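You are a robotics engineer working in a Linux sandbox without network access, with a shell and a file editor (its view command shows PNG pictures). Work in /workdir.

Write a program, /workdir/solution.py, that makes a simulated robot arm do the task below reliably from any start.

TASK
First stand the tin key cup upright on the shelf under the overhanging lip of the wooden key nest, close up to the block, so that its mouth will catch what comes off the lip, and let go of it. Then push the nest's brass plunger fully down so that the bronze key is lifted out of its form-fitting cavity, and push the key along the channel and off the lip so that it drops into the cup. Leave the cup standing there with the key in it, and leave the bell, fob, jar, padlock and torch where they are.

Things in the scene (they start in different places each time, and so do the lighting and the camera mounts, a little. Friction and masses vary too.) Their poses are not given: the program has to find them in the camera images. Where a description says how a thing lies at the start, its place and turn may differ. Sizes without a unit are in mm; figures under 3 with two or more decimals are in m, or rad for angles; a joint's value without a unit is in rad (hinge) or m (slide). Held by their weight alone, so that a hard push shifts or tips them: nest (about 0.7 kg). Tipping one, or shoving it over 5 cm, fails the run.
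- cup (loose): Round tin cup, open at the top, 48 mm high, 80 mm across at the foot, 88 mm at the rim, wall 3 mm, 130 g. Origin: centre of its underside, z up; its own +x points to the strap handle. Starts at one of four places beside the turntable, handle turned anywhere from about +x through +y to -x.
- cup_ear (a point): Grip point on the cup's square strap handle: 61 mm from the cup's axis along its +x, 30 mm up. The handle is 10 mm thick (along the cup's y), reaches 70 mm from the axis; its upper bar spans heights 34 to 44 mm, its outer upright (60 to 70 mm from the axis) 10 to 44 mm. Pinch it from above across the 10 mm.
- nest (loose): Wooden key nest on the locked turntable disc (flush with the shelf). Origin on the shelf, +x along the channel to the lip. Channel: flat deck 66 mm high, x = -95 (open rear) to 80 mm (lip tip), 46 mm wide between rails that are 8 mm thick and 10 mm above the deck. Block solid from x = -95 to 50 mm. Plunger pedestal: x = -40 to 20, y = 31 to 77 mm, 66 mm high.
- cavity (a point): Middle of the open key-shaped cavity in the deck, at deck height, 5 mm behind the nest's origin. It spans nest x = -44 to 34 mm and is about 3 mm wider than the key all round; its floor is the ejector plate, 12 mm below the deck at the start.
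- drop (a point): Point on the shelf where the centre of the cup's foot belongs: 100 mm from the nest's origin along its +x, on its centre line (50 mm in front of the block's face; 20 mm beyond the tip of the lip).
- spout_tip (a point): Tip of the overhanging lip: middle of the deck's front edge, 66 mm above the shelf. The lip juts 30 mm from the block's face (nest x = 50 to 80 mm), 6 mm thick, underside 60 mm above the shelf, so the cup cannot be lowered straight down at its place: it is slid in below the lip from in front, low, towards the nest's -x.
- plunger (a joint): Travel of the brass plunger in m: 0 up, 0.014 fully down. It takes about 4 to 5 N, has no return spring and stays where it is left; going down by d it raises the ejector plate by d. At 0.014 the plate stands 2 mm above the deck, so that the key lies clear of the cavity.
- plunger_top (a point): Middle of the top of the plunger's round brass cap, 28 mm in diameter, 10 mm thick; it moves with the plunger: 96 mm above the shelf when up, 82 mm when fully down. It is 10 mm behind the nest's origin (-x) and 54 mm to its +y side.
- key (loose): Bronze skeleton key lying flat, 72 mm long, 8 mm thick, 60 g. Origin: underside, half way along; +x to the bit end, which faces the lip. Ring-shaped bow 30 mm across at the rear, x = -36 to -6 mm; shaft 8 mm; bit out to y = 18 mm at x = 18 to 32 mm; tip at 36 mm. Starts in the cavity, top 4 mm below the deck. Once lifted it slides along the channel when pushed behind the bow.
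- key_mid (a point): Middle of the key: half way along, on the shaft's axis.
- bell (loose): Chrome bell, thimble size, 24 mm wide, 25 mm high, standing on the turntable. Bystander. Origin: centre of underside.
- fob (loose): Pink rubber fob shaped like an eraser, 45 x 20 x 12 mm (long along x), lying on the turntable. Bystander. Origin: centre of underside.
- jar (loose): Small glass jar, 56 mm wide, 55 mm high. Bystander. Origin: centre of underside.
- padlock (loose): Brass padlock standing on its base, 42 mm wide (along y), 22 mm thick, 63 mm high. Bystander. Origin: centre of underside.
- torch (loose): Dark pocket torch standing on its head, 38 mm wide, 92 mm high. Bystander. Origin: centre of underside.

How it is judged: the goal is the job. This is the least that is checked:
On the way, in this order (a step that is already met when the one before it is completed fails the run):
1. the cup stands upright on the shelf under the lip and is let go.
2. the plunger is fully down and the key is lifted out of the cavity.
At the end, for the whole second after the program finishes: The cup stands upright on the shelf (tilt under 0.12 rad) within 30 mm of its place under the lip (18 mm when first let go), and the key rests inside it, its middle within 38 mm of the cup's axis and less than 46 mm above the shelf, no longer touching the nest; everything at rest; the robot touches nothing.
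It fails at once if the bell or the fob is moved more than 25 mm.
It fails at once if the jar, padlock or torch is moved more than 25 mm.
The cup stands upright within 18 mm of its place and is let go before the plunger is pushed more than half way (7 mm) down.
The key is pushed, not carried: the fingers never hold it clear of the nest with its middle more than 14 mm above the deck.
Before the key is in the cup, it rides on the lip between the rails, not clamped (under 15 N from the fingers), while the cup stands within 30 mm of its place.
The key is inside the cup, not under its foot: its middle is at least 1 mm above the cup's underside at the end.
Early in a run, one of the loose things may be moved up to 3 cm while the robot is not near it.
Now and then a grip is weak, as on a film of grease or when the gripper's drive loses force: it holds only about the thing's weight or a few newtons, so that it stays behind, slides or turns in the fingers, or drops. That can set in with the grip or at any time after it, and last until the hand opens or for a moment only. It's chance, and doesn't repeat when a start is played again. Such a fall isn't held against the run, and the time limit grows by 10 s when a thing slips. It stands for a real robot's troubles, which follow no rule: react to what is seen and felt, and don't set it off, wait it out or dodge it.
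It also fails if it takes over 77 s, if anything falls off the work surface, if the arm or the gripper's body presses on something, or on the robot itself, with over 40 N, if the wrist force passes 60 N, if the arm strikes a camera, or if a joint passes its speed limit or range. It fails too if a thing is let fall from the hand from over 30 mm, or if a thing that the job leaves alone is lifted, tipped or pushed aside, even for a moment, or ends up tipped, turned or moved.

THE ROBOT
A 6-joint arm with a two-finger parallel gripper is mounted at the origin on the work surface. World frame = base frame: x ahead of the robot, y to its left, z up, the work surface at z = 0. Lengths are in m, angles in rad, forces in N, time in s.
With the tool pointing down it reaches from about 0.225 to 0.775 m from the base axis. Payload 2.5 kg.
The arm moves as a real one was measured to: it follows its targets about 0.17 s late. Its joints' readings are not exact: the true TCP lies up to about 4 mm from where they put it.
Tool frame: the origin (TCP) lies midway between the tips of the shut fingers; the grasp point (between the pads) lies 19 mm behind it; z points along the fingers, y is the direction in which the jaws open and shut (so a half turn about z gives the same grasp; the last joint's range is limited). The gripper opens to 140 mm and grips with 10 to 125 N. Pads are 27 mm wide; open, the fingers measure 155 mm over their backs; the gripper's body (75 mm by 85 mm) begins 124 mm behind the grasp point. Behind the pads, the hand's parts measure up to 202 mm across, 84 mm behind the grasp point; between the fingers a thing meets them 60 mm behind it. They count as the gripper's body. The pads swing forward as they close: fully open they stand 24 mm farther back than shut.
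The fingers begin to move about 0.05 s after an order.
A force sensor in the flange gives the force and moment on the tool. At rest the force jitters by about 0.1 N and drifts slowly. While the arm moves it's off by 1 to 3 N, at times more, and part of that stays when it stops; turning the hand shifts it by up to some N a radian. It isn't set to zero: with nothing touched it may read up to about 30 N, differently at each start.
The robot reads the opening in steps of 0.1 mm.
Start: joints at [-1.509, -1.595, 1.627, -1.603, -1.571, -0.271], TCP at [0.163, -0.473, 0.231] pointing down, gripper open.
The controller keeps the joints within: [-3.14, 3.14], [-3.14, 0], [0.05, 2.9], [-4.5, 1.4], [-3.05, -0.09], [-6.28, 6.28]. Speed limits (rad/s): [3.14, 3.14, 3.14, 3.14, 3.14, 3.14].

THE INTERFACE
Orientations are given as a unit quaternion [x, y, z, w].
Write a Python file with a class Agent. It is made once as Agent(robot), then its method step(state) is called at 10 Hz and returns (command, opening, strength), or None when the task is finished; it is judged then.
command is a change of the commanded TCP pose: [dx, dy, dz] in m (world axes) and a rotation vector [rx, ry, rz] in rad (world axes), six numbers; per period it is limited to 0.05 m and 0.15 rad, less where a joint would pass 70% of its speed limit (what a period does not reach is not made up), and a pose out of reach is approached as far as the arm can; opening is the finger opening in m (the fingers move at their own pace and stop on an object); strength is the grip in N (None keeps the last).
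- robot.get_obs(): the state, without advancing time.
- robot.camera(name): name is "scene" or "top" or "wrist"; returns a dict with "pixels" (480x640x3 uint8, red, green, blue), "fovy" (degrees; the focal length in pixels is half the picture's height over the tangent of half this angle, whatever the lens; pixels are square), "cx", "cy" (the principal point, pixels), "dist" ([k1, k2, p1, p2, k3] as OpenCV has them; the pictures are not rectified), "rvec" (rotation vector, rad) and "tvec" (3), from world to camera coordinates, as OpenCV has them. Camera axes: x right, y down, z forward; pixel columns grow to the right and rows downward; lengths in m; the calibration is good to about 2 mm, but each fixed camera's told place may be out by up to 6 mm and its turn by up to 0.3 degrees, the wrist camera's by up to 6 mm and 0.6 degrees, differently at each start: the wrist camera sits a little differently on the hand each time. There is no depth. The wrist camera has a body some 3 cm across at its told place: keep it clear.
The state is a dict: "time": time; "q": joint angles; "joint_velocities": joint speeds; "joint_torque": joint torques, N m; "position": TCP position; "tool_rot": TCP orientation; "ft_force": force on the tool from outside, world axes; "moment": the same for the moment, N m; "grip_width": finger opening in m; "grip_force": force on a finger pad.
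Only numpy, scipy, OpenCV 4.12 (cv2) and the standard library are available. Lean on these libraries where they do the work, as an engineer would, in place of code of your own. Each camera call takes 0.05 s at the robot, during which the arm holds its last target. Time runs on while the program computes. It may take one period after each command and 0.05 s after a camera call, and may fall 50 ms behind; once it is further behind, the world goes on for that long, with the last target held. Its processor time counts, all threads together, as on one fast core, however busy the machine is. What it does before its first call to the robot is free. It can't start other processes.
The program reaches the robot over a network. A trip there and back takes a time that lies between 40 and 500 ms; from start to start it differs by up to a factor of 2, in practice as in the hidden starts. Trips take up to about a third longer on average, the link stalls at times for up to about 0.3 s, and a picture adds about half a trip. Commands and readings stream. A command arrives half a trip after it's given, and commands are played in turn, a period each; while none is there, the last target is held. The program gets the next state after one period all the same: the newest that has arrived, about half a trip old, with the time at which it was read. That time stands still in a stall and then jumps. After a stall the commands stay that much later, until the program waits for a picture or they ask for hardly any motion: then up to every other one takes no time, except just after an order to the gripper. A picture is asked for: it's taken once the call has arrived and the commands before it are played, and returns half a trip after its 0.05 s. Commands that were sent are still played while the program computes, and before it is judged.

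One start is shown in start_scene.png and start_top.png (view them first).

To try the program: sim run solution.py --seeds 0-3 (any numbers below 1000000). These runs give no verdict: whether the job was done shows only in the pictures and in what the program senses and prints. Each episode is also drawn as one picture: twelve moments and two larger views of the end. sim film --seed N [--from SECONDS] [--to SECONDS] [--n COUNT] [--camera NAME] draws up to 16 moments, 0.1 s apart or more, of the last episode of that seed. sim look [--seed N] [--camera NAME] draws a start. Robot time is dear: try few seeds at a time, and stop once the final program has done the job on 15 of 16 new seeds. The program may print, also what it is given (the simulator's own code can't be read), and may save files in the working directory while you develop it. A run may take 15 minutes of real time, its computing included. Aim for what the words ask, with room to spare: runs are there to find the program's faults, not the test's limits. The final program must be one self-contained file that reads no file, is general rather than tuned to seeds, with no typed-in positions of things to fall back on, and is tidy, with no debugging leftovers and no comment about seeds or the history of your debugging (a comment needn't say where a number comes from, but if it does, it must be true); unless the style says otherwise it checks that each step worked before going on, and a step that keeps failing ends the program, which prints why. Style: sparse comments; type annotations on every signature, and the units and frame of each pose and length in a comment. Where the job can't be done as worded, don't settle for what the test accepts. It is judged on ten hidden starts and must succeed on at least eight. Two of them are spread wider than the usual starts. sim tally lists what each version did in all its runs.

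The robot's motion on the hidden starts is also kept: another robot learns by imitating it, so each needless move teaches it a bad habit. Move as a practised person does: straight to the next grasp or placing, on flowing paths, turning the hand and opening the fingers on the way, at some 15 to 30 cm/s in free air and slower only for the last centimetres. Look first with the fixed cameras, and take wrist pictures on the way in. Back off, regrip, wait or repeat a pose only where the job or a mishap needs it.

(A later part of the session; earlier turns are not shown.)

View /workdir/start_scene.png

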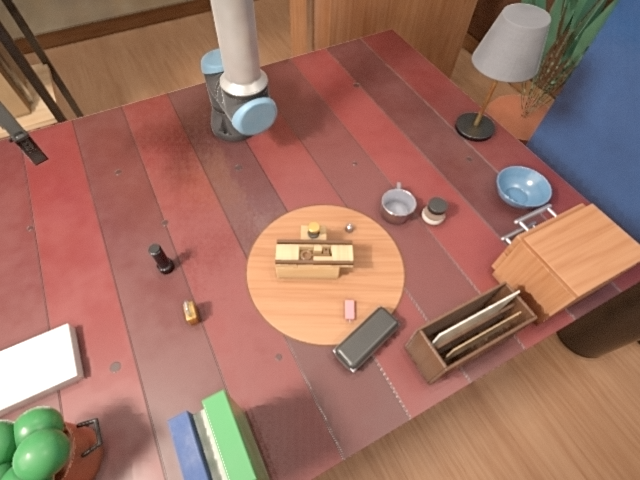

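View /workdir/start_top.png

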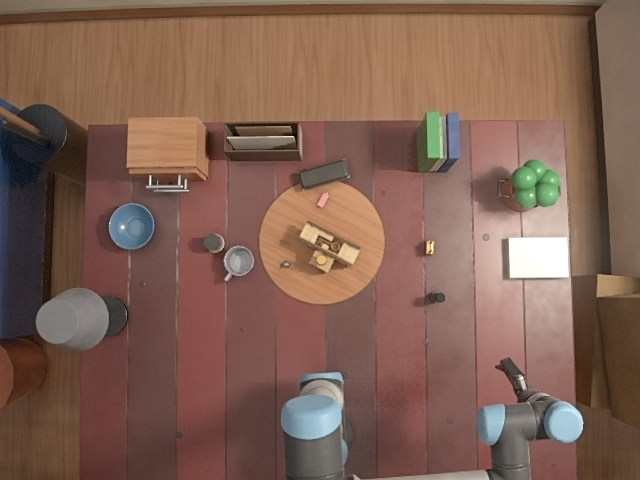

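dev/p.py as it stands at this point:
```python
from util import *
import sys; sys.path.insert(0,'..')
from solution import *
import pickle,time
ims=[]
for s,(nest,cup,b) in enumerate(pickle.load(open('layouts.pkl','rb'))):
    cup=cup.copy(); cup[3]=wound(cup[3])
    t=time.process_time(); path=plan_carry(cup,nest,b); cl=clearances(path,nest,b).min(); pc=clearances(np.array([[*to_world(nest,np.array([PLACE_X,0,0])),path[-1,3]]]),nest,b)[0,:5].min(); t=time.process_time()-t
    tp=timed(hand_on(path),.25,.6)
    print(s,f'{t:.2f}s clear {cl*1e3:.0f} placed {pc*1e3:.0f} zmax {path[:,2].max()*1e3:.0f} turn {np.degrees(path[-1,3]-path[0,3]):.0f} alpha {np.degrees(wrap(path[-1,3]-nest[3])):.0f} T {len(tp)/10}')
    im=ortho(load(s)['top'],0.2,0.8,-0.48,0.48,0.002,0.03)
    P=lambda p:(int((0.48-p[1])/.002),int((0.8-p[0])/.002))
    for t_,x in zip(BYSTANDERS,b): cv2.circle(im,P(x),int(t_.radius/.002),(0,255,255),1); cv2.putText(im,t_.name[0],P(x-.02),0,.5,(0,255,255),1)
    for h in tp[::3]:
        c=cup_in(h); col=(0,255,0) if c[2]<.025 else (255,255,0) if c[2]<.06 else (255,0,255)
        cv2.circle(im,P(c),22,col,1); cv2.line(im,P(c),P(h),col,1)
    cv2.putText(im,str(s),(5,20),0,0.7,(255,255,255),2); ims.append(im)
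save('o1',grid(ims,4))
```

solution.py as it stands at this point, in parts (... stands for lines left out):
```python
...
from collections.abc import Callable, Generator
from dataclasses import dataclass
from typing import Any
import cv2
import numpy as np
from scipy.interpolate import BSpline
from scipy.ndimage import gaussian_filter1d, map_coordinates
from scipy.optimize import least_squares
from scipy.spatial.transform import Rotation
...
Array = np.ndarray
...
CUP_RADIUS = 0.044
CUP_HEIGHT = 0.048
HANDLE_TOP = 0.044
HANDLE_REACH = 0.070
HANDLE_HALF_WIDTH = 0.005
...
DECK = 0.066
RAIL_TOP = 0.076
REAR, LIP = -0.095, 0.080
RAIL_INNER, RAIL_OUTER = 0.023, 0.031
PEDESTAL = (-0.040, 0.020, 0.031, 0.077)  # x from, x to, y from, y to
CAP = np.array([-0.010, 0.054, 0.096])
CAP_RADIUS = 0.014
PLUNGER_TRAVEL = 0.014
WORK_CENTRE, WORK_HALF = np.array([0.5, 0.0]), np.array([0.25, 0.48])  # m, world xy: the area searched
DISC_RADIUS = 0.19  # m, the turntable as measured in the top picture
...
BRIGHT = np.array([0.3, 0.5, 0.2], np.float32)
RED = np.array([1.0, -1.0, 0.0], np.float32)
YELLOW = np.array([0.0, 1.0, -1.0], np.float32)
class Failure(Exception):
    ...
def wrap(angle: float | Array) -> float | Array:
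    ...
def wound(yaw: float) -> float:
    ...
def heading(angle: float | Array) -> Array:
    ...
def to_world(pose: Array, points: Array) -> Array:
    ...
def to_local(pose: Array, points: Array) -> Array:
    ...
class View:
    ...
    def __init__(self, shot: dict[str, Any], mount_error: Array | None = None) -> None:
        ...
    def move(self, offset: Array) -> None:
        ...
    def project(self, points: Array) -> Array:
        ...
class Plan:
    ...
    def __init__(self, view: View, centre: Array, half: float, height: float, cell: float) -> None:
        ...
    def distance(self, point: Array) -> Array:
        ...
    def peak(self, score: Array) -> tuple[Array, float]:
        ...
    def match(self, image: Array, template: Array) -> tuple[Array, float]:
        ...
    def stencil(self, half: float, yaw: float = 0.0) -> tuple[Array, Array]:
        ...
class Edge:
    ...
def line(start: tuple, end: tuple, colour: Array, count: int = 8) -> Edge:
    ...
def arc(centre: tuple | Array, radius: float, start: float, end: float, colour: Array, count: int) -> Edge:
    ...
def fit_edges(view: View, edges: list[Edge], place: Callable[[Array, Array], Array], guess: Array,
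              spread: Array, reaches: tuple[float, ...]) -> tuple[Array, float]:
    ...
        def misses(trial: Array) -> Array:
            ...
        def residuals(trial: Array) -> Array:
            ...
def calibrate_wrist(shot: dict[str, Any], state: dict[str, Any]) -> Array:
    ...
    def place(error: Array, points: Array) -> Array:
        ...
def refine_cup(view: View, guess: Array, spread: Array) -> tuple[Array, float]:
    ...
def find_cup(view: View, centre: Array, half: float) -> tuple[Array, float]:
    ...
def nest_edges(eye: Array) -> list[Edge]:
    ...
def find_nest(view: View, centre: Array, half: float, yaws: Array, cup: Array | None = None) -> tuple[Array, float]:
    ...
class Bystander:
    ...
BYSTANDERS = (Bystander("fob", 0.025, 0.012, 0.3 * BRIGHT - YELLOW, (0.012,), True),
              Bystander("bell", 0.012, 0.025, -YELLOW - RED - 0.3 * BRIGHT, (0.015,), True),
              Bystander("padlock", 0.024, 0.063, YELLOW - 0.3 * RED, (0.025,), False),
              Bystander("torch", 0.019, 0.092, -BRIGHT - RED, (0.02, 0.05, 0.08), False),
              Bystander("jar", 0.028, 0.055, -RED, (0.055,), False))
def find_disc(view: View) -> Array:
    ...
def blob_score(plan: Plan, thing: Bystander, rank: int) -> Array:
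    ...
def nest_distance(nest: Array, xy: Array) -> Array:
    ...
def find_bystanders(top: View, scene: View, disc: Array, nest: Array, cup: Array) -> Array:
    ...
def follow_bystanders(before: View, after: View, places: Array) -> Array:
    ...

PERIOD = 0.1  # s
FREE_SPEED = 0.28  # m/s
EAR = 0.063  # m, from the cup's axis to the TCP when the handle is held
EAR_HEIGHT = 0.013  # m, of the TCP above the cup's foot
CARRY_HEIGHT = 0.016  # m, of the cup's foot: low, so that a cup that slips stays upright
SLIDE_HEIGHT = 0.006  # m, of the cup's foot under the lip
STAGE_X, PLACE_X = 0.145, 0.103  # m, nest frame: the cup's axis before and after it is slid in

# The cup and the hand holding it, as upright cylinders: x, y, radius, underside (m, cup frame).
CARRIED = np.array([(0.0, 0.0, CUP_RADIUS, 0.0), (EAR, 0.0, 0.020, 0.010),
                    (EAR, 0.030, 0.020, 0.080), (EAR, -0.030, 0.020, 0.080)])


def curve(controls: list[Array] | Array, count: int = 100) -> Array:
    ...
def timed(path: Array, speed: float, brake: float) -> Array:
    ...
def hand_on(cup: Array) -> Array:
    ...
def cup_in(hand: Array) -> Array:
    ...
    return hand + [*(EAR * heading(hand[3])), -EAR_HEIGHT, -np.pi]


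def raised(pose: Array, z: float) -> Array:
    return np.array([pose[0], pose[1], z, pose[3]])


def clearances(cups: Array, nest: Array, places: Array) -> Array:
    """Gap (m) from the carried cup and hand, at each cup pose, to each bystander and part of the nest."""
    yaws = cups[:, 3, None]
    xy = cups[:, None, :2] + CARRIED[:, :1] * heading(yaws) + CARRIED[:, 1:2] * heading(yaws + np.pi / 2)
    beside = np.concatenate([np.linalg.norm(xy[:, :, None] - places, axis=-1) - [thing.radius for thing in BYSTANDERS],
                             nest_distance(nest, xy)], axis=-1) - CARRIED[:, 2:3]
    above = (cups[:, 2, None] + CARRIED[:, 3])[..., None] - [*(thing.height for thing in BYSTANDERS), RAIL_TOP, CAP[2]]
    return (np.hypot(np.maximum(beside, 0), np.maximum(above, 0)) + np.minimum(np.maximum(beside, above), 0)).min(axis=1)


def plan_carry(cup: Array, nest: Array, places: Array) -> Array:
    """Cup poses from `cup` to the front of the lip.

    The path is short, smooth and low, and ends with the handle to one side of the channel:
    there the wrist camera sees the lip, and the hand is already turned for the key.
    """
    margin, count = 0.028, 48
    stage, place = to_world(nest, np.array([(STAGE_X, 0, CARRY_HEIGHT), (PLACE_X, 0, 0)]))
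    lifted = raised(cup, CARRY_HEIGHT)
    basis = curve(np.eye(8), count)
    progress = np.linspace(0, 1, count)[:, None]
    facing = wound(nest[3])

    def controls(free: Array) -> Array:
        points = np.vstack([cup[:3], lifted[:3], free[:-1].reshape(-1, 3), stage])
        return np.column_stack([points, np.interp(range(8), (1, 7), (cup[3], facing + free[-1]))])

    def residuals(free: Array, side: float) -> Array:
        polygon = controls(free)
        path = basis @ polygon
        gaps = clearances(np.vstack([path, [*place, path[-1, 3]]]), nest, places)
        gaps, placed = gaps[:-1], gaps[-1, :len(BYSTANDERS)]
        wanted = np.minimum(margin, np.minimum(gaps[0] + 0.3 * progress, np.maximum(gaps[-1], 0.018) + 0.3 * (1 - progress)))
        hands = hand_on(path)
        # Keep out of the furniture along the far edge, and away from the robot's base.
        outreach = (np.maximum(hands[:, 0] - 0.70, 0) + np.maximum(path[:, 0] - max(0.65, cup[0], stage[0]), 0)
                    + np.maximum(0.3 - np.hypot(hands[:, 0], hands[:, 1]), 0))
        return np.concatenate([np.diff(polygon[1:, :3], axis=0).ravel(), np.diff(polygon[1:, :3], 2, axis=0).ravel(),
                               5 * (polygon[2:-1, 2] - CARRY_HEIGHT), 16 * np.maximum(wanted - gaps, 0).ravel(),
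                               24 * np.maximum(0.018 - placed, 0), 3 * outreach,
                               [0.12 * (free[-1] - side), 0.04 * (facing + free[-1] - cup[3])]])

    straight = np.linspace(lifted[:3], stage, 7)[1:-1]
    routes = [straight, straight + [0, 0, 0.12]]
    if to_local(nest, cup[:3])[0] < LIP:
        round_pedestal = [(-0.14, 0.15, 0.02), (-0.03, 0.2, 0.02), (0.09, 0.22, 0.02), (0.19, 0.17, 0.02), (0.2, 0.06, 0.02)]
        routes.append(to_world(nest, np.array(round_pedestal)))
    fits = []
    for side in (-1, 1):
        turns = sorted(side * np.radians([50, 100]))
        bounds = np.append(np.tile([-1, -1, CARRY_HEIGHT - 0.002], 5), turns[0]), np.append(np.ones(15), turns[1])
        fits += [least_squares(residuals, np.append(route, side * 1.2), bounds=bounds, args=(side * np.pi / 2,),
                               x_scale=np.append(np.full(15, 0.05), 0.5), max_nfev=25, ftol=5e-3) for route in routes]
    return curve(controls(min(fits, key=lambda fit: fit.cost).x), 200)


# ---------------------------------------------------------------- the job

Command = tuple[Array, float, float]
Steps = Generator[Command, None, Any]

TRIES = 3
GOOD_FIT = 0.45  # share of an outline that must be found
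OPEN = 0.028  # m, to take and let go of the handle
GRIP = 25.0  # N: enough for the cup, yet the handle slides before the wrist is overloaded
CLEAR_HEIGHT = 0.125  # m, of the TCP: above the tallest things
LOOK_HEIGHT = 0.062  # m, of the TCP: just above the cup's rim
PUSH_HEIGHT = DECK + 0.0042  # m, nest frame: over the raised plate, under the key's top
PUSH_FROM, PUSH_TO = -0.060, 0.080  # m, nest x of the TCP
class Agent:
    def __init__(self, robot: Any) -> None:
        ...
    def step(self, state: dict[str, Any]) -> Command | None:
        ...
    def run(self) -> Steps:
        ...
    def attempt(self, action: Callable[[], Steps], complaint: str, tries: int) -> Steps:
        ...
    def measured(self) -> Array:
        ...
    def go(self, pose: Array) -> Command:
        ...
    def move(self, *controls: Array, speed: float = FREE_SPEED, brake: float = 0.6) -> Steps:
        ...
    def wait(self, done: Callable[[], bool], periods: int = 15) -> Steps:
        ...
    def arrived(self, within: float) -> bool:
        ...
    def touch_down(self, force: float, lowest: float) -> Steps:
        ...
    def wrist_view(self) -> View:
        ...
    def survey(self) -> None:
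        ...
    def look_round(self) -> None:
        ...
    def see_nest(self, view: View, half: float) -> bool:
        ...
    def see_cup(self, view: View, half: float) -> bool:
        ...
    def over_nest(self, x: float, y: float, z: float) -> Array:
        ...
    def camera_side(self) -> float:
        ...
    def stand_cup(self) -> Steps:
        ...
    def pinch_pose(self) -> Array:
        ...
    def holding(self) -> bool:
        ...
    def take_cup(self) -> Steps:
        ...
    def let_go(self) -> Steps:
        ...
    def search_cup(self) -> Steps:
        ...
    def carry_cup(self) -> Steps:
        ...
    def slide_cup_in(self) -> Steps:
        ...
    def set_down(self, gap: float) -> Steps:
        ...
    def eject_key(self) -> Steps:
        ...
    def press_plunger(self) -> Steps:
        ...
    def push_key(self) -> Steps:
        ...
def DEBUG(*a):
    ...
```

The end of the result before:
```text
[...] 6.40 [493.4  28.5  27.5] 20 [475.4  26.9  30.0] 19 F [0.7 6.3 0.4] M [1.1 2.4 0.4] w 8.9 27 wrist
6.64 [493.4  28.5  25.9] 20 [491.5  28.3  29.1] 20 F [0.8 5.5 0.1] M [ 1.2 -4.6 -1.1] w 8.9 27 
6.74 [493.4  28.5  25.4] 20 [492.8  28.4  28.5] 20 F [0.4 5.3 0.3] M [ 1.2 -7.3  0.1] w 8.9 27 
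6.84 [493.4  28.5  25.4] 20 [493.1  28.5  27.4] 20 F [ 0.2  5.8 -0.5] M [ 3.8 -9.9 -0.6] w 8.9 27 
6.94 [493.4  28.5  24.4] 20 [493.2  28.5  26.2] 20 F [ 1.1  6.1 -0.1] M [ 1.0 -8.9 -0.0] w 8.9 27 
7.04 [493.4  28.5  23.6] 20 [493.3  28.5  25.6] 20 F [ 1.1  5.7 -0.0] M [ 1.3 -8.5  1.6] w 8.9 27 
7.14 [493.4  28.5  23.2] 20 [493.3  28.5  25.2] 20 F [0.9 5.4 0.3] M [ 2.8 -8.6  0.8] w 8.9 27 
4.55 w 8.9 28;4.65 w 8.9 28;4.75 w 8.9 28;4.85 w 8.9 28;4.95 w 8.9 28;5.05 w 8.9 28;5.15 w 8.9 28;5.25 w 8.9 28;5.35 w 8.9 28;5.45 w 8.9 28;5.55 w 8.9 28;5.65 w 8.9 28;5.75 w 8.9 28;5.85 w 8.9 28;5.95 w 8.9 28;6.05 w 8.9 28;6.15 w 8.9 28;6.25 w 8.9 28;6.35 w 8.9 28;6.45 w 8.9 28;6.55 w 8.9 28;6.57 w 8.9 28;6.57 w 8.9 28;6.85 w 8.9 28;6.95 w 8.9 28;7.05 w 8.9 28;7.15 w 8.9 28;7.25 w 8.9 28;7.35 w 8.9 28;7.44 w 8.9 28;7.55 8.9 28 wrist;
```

```bash
cd /workdir; python3 - <<'E'
s=open('solution.py').read()
a=s.index("def clearances"); b=s.index("# ---------------------------------------------------------------- the job")
s=s[:a]+'''def clearances(cups: Array, nest: Array, places: Array, droop: float = np.inf) -> Array:
    """Gap (m) from the carried cup and hand, at each cup pose, to each bystander and part of the nest.

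    The cup is taken to hang `droop` (m) too low; by default it cannot pass over anything.
    """
    yaws = cups[:, 3, None]
    xy = cups[:, None, :2] + CARRIED[:, :1] * heading(yaws) + CARRIED[:, 1:2] * heading(yaws + np.pi / 2)
    beside = np.concatenate([np.linalg.norm(xy[:, :, None] - places, axis=-1) - [thing.radius for thing in BYSTANDERS],
                             nest_distance(nest, xy)], axis=-1) - CARRIED[:, 2:3]
    undersides = cups[:, 2, None] + CARRIED[:, 3] - [droop, droop, 0, 0]
    above = undersides[..., None] - [*(thing.height for thing in BYSTANDERS), RAIL_TOP, CAP[2]]
    return (np.hypot(np.maximum(beside, 0), np.maximum(above, 0)) + np.minimum(np.maximum(beside, above), 0)).min(axis=1)


def fit_route(cup: Array, nest: Array, places: Array, guess: Array, side: int) -> tuple[Array, float]:
    """A short, smooth path of cup poses from `cup` to the front of the lip, and its cost.

    `guess` holds five world control points (m): xy for a path at carrying height, xyz for one that
    may climb. The handle ends on this `side` of the channel (+1: the nest's +y), where the
    wrist camera sees the lip and the hand is nearly turned for the key.
    """
    margin, count, axes = 0.028, 40, guess.shape[1]
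    stage, place = to_world(nest, np.array([(STAGE_X, 0, CARRY_HEIGHT), (PLACE_X, 0, 0)]))
    basis, progress = curve(np.eye(8), count), np.linspace(0, 1, count)[:, None]
    facing = wound(nest[3])

    def controls(free: Array) -> Array:
        points = np.vstack([cup[:3], np.tile([*cup[:2], CARRY_HEIGHT], (6, 1)), stage])
        points[2:-1, :axes] = free[:-1].reshape(-1, axes)
        return np.column_stack([points, np.interp(range(8), (1, 7), (cup[3], facing + free[-1]))])

    def residuals(free: Array) -> Array:
        polygon = controls(free)
        path = basis @ polygon
        gaps = clearances(np.vstack([path, [*place, path[-1, 3]]]), nest, places, DROOP if axes == 3 else np.inf)
        gaps, placed = gaps[:-1], gaps[-1, :len(BYSTANDERS)]
        wanted = np.minimum(margin, np.minimum(gaps[0] + 0.3 * progress, np.maximum(gaps[-1], 0.018) + 0.3 * (1 - progress)))
        hands = hand_on(path)
        # Keep out of the furniture along the far edge, and away from the robot's base.
        outreach = (np.maximum(hands[:, 0] - 0.70, 0) + np.maximum(path[:, 0] - max(0.65, cup[0], stage[0]), 0)
                    + np.maximum(0.27 - np.hypot(hands[:, 0], hands[:, 1]), 0))
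        return np.concatenate([np.diff(polygon[1:, :3], axis=0).ravel(), np.diff(polygon[1:, :3], 2, axis=0).ravel(),
                               2 * (polygon[2:-1, 2] - CARRY_HEIGHT), 16 * np.maximum(wanted - gaps, 0).ravel(),
                               24 * np.maximum(0.018 - placed, 0), 5 * outreach,
                               [0.12 * (free[-1] - side * np.pi / 2), 0.04 * (facing + free[-1] - cup[3])]])

    turns = sorted(side * np.radians([50, 100]))
    bounds = np.append(np.tile([-1, -1, CARRY_HEIGHT][:axes], 5), turns[0]), np.append(np.ones(guess.size), turns[1])
    fit = least_squares(residuals, np.append(guess, side * 1.2), bounds=bounds,
                        x_scale=np.append(np.full(guess.size, 0.05), 0.5), max_nfev=25, ftol=5e-3)
    return curve(controls(fit.x), 200), fit.cost


def plan_carry(cup: Array, nest: Array, places: Array) -> Array:
    """Cup poses to the front of the lip: round things if there is room, else over them."""
    def best(guesses: list[Array]) -> Array:
        return min((fit_route(cup, nest, places, guess, side) for guess in guesses for side in (-1, 1)), key=lambda fit: fit[1])[0]

    straight = np.linspace(cup[:2], to_world(nest, np.array([STAGE_X, 0, 0]))[:2], 7)[1:-1]
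    if to_local(nest, cup[:3])[0] < LIP:
        past = np.array([(-0.14, 0.15, 0), (-0.03, 0.2, 0), (0.09, 0.22, 0), (0.19, 0.17, 0), (0.2, 0.06, 0)])  # m, nest frame
        guesses = [to_world(nest, past * [1, side, 1])[:, :2] for side in (1, -1)]
    else:
        bow = np.sin(np.linspace(0, np.pi, 7)[1:-1, None]) * 0.1 * heading(nest[3] + np.pi / 2)
        guesses = [straight, straight + bow, straight - bow]
    path = best(guesses)
    gaps = clearances(path, nest, places)
    if np.all(gaps.min(axis=0) > np.minimum(SAFE_GAP, gaps[0] - 0.002)):
        return path
    return best([np.pad(straight, ((0, 0), (0, 1)), constant_values=0.14), np.pad(guesses[0], ((0, 0), (0, 1)), constant_values=0.08)])


'''+s[b:]
s=s.replace('''STAGE_X, PLACE_X =''','''DROOP = 0.012  # m, allowed for a cup that turns in the fingers
SAFE_GAP = 0.014  # m, the least gap at which the cup is moved past a thing
STAGE_X, PLACE_X =''')
open('solution.py','w').write(s)
E
cd dev; sed -i 's/cl=clearances(path,nest,b).min()/cl=clearances(path,nest,b,0.012).min()/' p.py; OMP_NUM_THREADS=1 python3 p.py
```

View /workdir/pics/o1.png

```text
0 0.13s clear 21 placed 18 zmax 16 turn -125 alpha 66 T 2.7
1 0.17s clear 21 placed 23 zmax 16 turn 50 alpha 84 T 2.3
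2 0.10s clear 16 placed 27 zmax 16 turn 98 alpha 86 T 2.0
3 0.11s clear 21 placed 27 zmax 16 turn 59 alpha 83 T 2.1
4 0.06s clear 21 placed 18 zmax 16 turn 26 alpha -68 T 1.8
5 0.11s clear 21 placed 35 zmax 16 turn 144 alpha 70 T 3.2
6 0.15s clear 21 placed 18 zmax 16 turn 48 alpha -68 T 3.8
7 0.13s clear 21 placed 18 zmax 16 turn 133 alpha 82 T 3.2
8 0.08s clear 21 placed 23 zmax 16 turn -63 alpha 96 T 1.3
9 0.20s clear 21 placed 34 zmax 16 turn 56 alpha -79 T 1.6
10 0.11s clear 21 placed 18 zmax 16 turn -63 alpha -81 T 1.8
11 0.21s clear 21 placed 18 zmax 16 turn -135 alpha -66 T 2.7
12 0.13s clear 21 placed 22 zmax 16 turn 17 alpha 88 T 1.6
13 0.13s clear 21 placed 16 zmax 16 turn 51 alpha 92 T 2.9
14 0.13s clear 21 placed 18 zmax 16 turn 56 alpha 72 T 1.3
15 0.40s clear 21 placed 37 zmax 115 turn -134 alpha -60 T 3.7
16 0.11s clear 21 placed 43 zmax 16 turn 61 alpha -80 T 2.9
17 0.07s clear 21 placed 26 zmax 16 turn -77 alpha 97 T 1.5
18 0.09s clear 21 placed 18 zmax 16 turn -126 alpha 70 T 2.2
19 0.12s clear 10 placed 30 zmax 16 turn -1 alpha -75 T 3.6
20 0.09s clear 21 placed 37 zmax 16 turn 9 alpha 69 T 2.8
21 0.21s clear 16 placed 18 zmax 16 turn -55 alpha 64 T 2.0
22 0.12s clear 21 placed 18 zmax 16 turn 37 alpha 70 T 3.0
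23 0.14s clear 21 placed 23 zmax 16 turn 68 alpha 82 T 2.1
```

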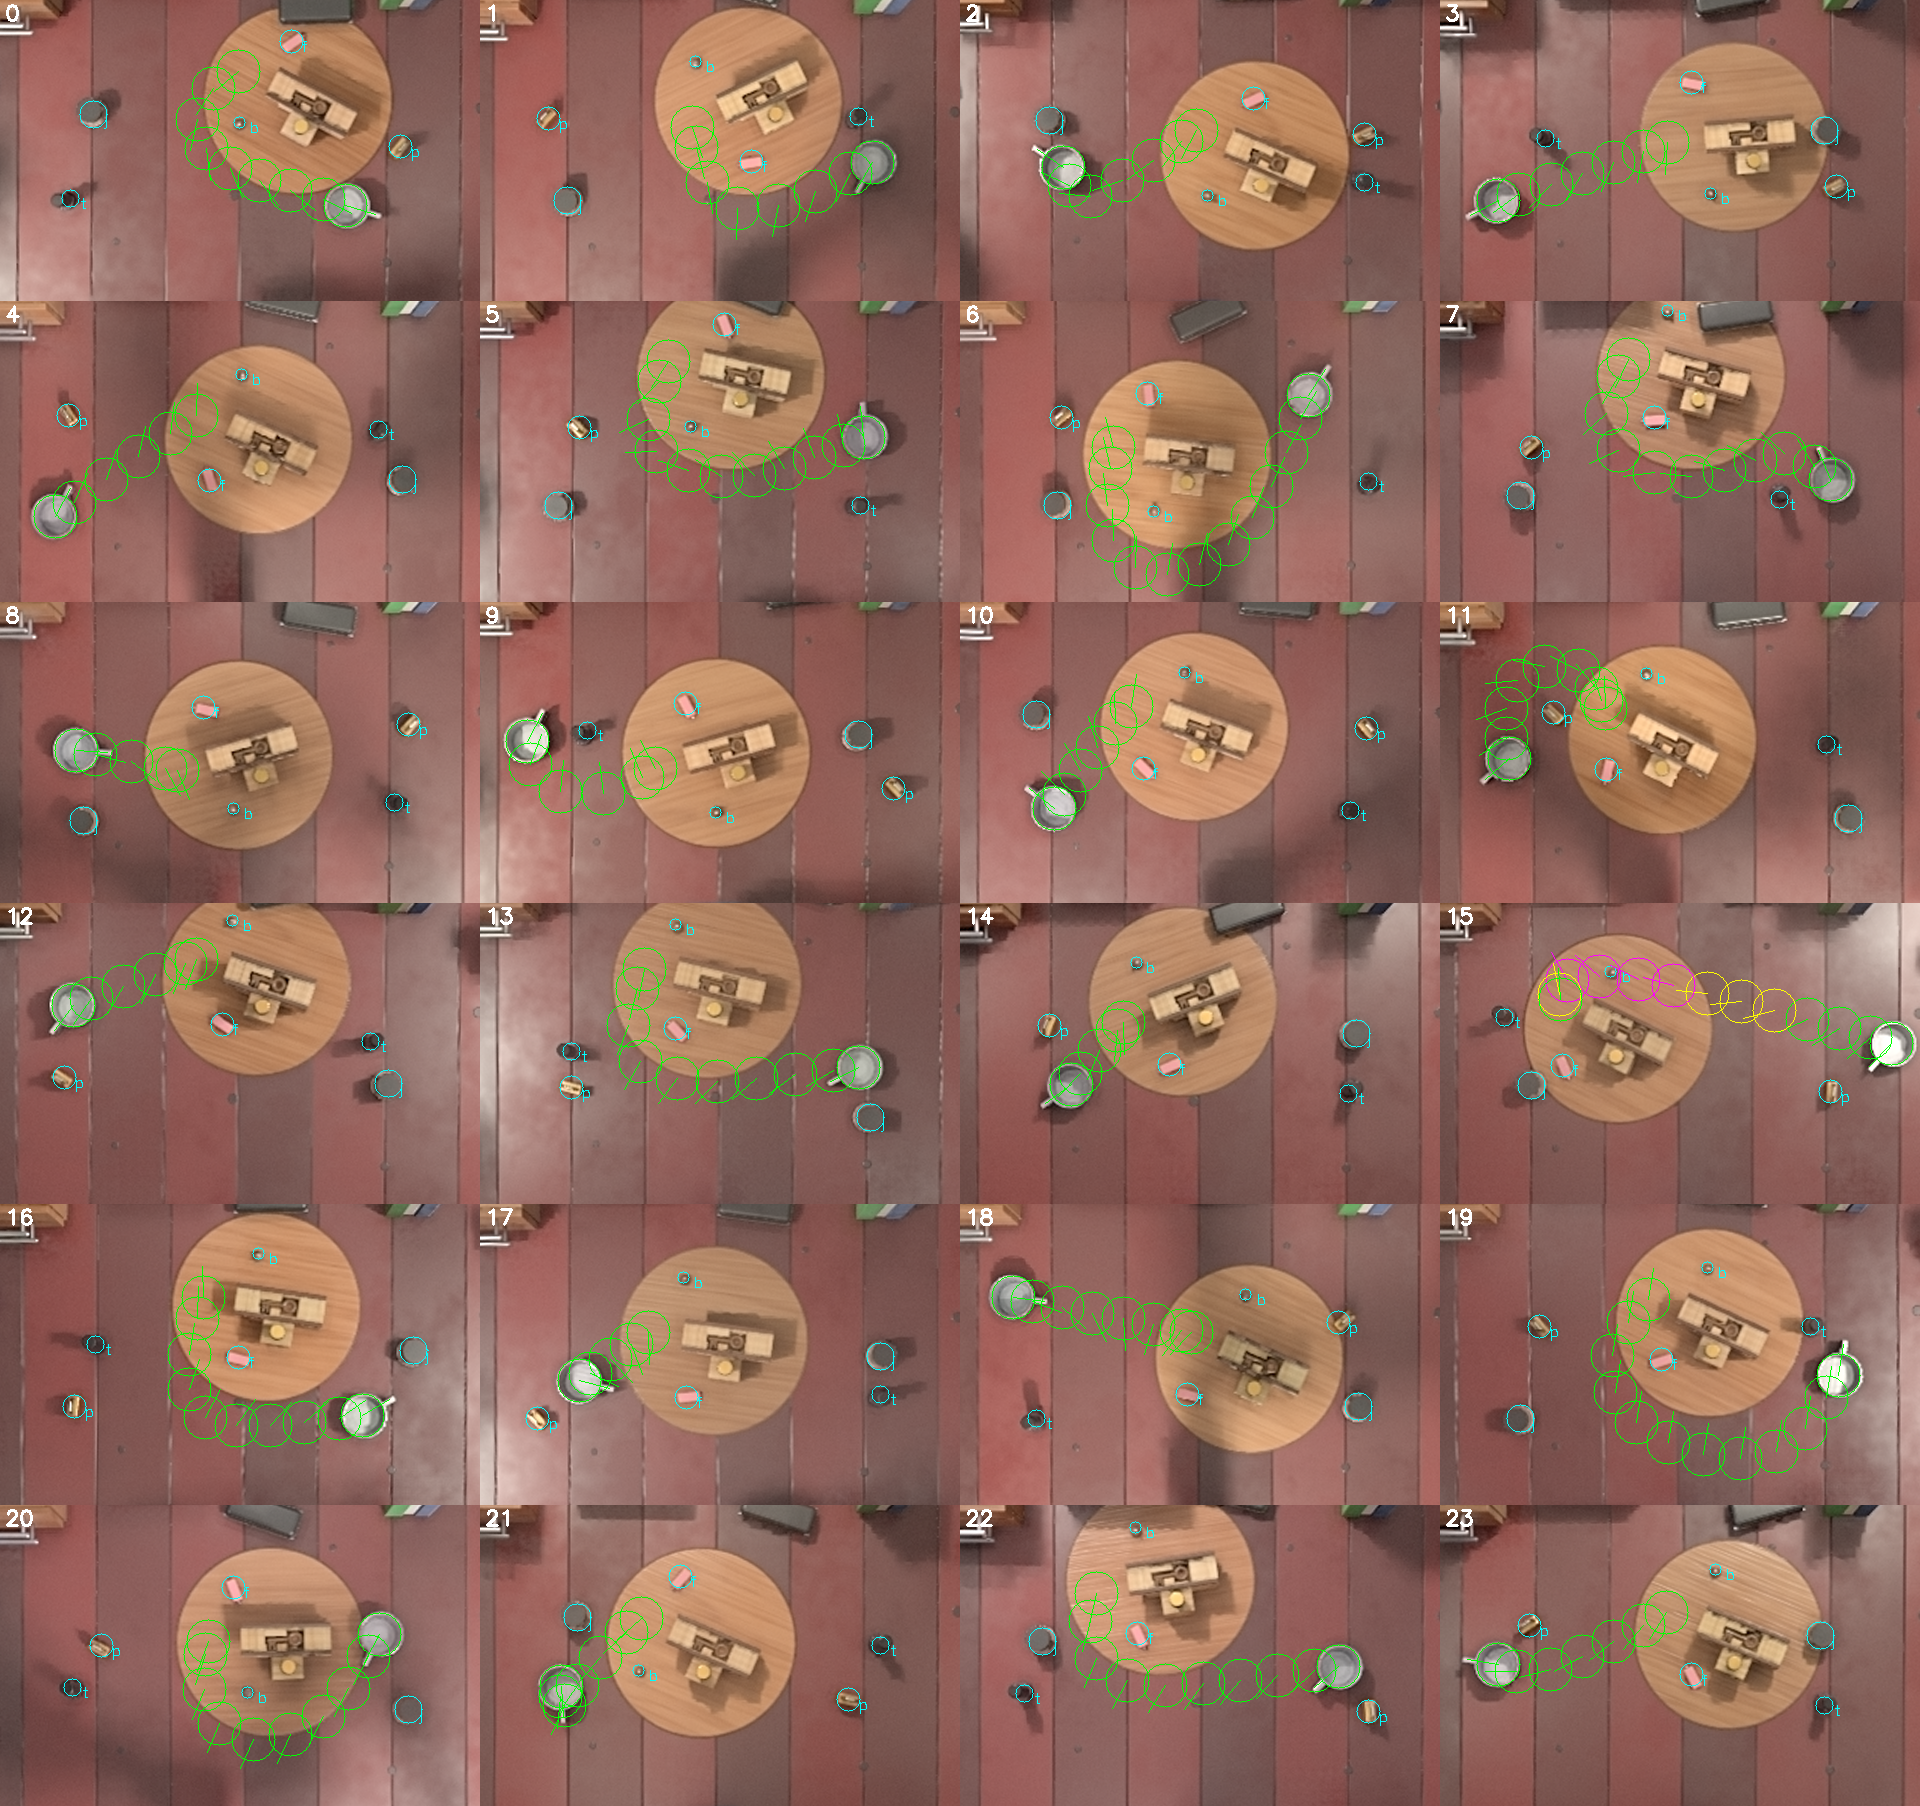

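```bash
cd /workdir; python3 - <<'E'
s=open('solution.py').read()
def rep(a,b):
    global s
    assert s.count(a)==1,a
    s=s.replace(a,b)
rep('''to each bystander and part of the nest.

    The cup is taken''','''to each bystander, to the
    nest's two parts, and to the bounds of the free area.

    The cup is taken''')
rep('''    return (np.hypot(np.maximum(beside, 0), np.maximum(above, 0)) + np.minimum(np.maximum(beside, above), 0)).min(axis=1)
''','''    gaps = np.hypot(np.maximum(beside, 0), np.maximum(above, 0)) + np.minimum(np.maximum(beside, above), 0)
    bounds = np.minimum(FREE_FAR - xy[..., 0], np.linalg.norm(xy, axis=-1) - FREE_NEAR) - CARRIED[:, 2]
    return np.dstack([gaps, bounds]).min(axis=1)
''')
rep("STAGE_X, PLACE_X =","FREE_NEAR, FREE_FAR = 0.20, 0.725  # m, least distance from the base and greatest world x for the carry\nSTAGE_X, PLACE_X =")
a=s.index("        wanted = np.minimum(margin"); b=s.index("    turns = sorted")
s=s[:a]+'''        # The full margin cannot be had close to either end.
        from_start, from_end = (np.linalg.norm(path[:, :2] - end[:2], axis=1, keepdims=True) for end in (cup, stage))
        wanted = np.minimum(margin, np.minimum(gaps[0] + 0.15 * from_start, gaps[-1] + 0.1 * from_end))
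        stretch = np.sqrt(np.linalg.norm(np.gradient(path[:, :3], axis=0), axis=1, keepdims=True) + 0.002)
        return np.concatenate([np.diff(polygon[1:, :3], axis=0).ravel(), np.diff(polygon[1:, :3], 2, axis=0).ravel(),
                               4 * (polygon[2:-1, 2] - CARRY_HEIGHT), (120 * stretch * np.maximum(wanted - gaps, 0)).ravel(),
                               24 * np.maximum(0.018 - placed, 0), 24 * np.maximum(0.018 - gaps[-1, :-1], 0),
                               [6 * max(0.018 - gaps[-1, -1], 0), 0.12 * (free[-1] - side * np.pi / 2), 0.04 * (facing + free[-1] - cup[3])]])

'''+s[b:]
rep("basis, progress = curve(np.eye(8), count), np.linspace(0, 1, count)[:, None]","basis = curve(np.eye(8), count)")
rep("np.minimum(SAFE_GAP, gaps[0] - 0.002)","np.minimum(SAFE_GAP, np.minimum(gaps[0], gaps[-1]) - 0.002)")
rep("    return best([np.pad(straight, ((0, 0), (0, 1)), constant_values=0.14), np.pad(guesses[0], ((0, 0), (0, 1)), constant_values=0.08)])",
"""    heights = [(straight, 0.14), *((guess, 0.06) for guess in guesses)]
    return best([np.column_stack([guess, np.full(len(guess), height)]) for guess, height in heights])""")
open('solution.py','w').write(s)
E
cd dev; OMP_NUM_THREADS=1 python3 p.py
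```

View /workdir/pics/o1.png

```text
0 0.12s clear 17 placed 18 zmax 16 turn -125 alpha 66 T 2.7
1 0.12s clear 21 placed 23 zmax 16 turn 50 alpha 84 T 2.3
2 0.10s clear 16 placed 30 zmax 16 turn 93 alpha 81 T 1.8
3 0.14s clear 21 placed 27 zmax 16 turn 59 alpha 83 T 2.1
4 0.06s clear 21 placed 18 zmax 16 turn 26 alpha -68 T 1.8
5 0.09s clear -3 placed 35 zmax 16 turn 139 alpha 66 T 3.2
6 0.13s clear 21 placed 18 zmax 16 turn 48 alpha -68 T 3.8
7 0.16s clear -7 placed 18 zmax 16 turn 133 alpha 82 T 3.2
8 0.08s clear 21 placed 23 zmax 16 turn -63 alpha 96 T 1.3
9 0.16s clear 21 placed 20 zmax 16 turn 40 alpha -94 T 1.7
10 0.14s clear 21 placed 18 zmax 16 turn -63 alpha -81 T 1.8
11 0.63s clear 16 placed 21 zmax 53 turn -7 alpha 62 T 1.5
12 0.12s clear -6 placed 22 zmax 16 turn 17 alpha 88 T 1.6
13 0.13s clear 8 placed 14 zmax 16 turn 53 alpha 94 T 2.9
14 0.13s clear 21 placed 18 zmax 16 turn 56 alpha 72 T 1.3
15 0.54s clear 21 placed 25 zmax 94 turn -145 alpha -72 T 4.2
16 0.17s clear 21 placed 41 zmax 16 turn 59 alpha -82 T 2.9
17 0.08s clear 21 placed 26 zmax 16 turn -77 alpha 97 T 1.5
18 0.09s clear 21 placed 18 zmax 16 turn -126 alpha 70 T 2.2
19 0.13s clear 9 placed 29 zmax 16 turn -3 alpha -76 T 3.4
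20 0.10s clear 21 placed 27 zmax 16 turn 23 alpha 84 T 2.8
21 0.22s clear 16 placed 18 zmax 16 turn -55 alpha 64 T 1.6
22 0.10s clear 21 placed 18 zmax 16 turn 37 alpha 70 T 3.0
23 0.15s clear 21 placed 23 zmax 16 turn 68 alpha 82 T 2.1
```

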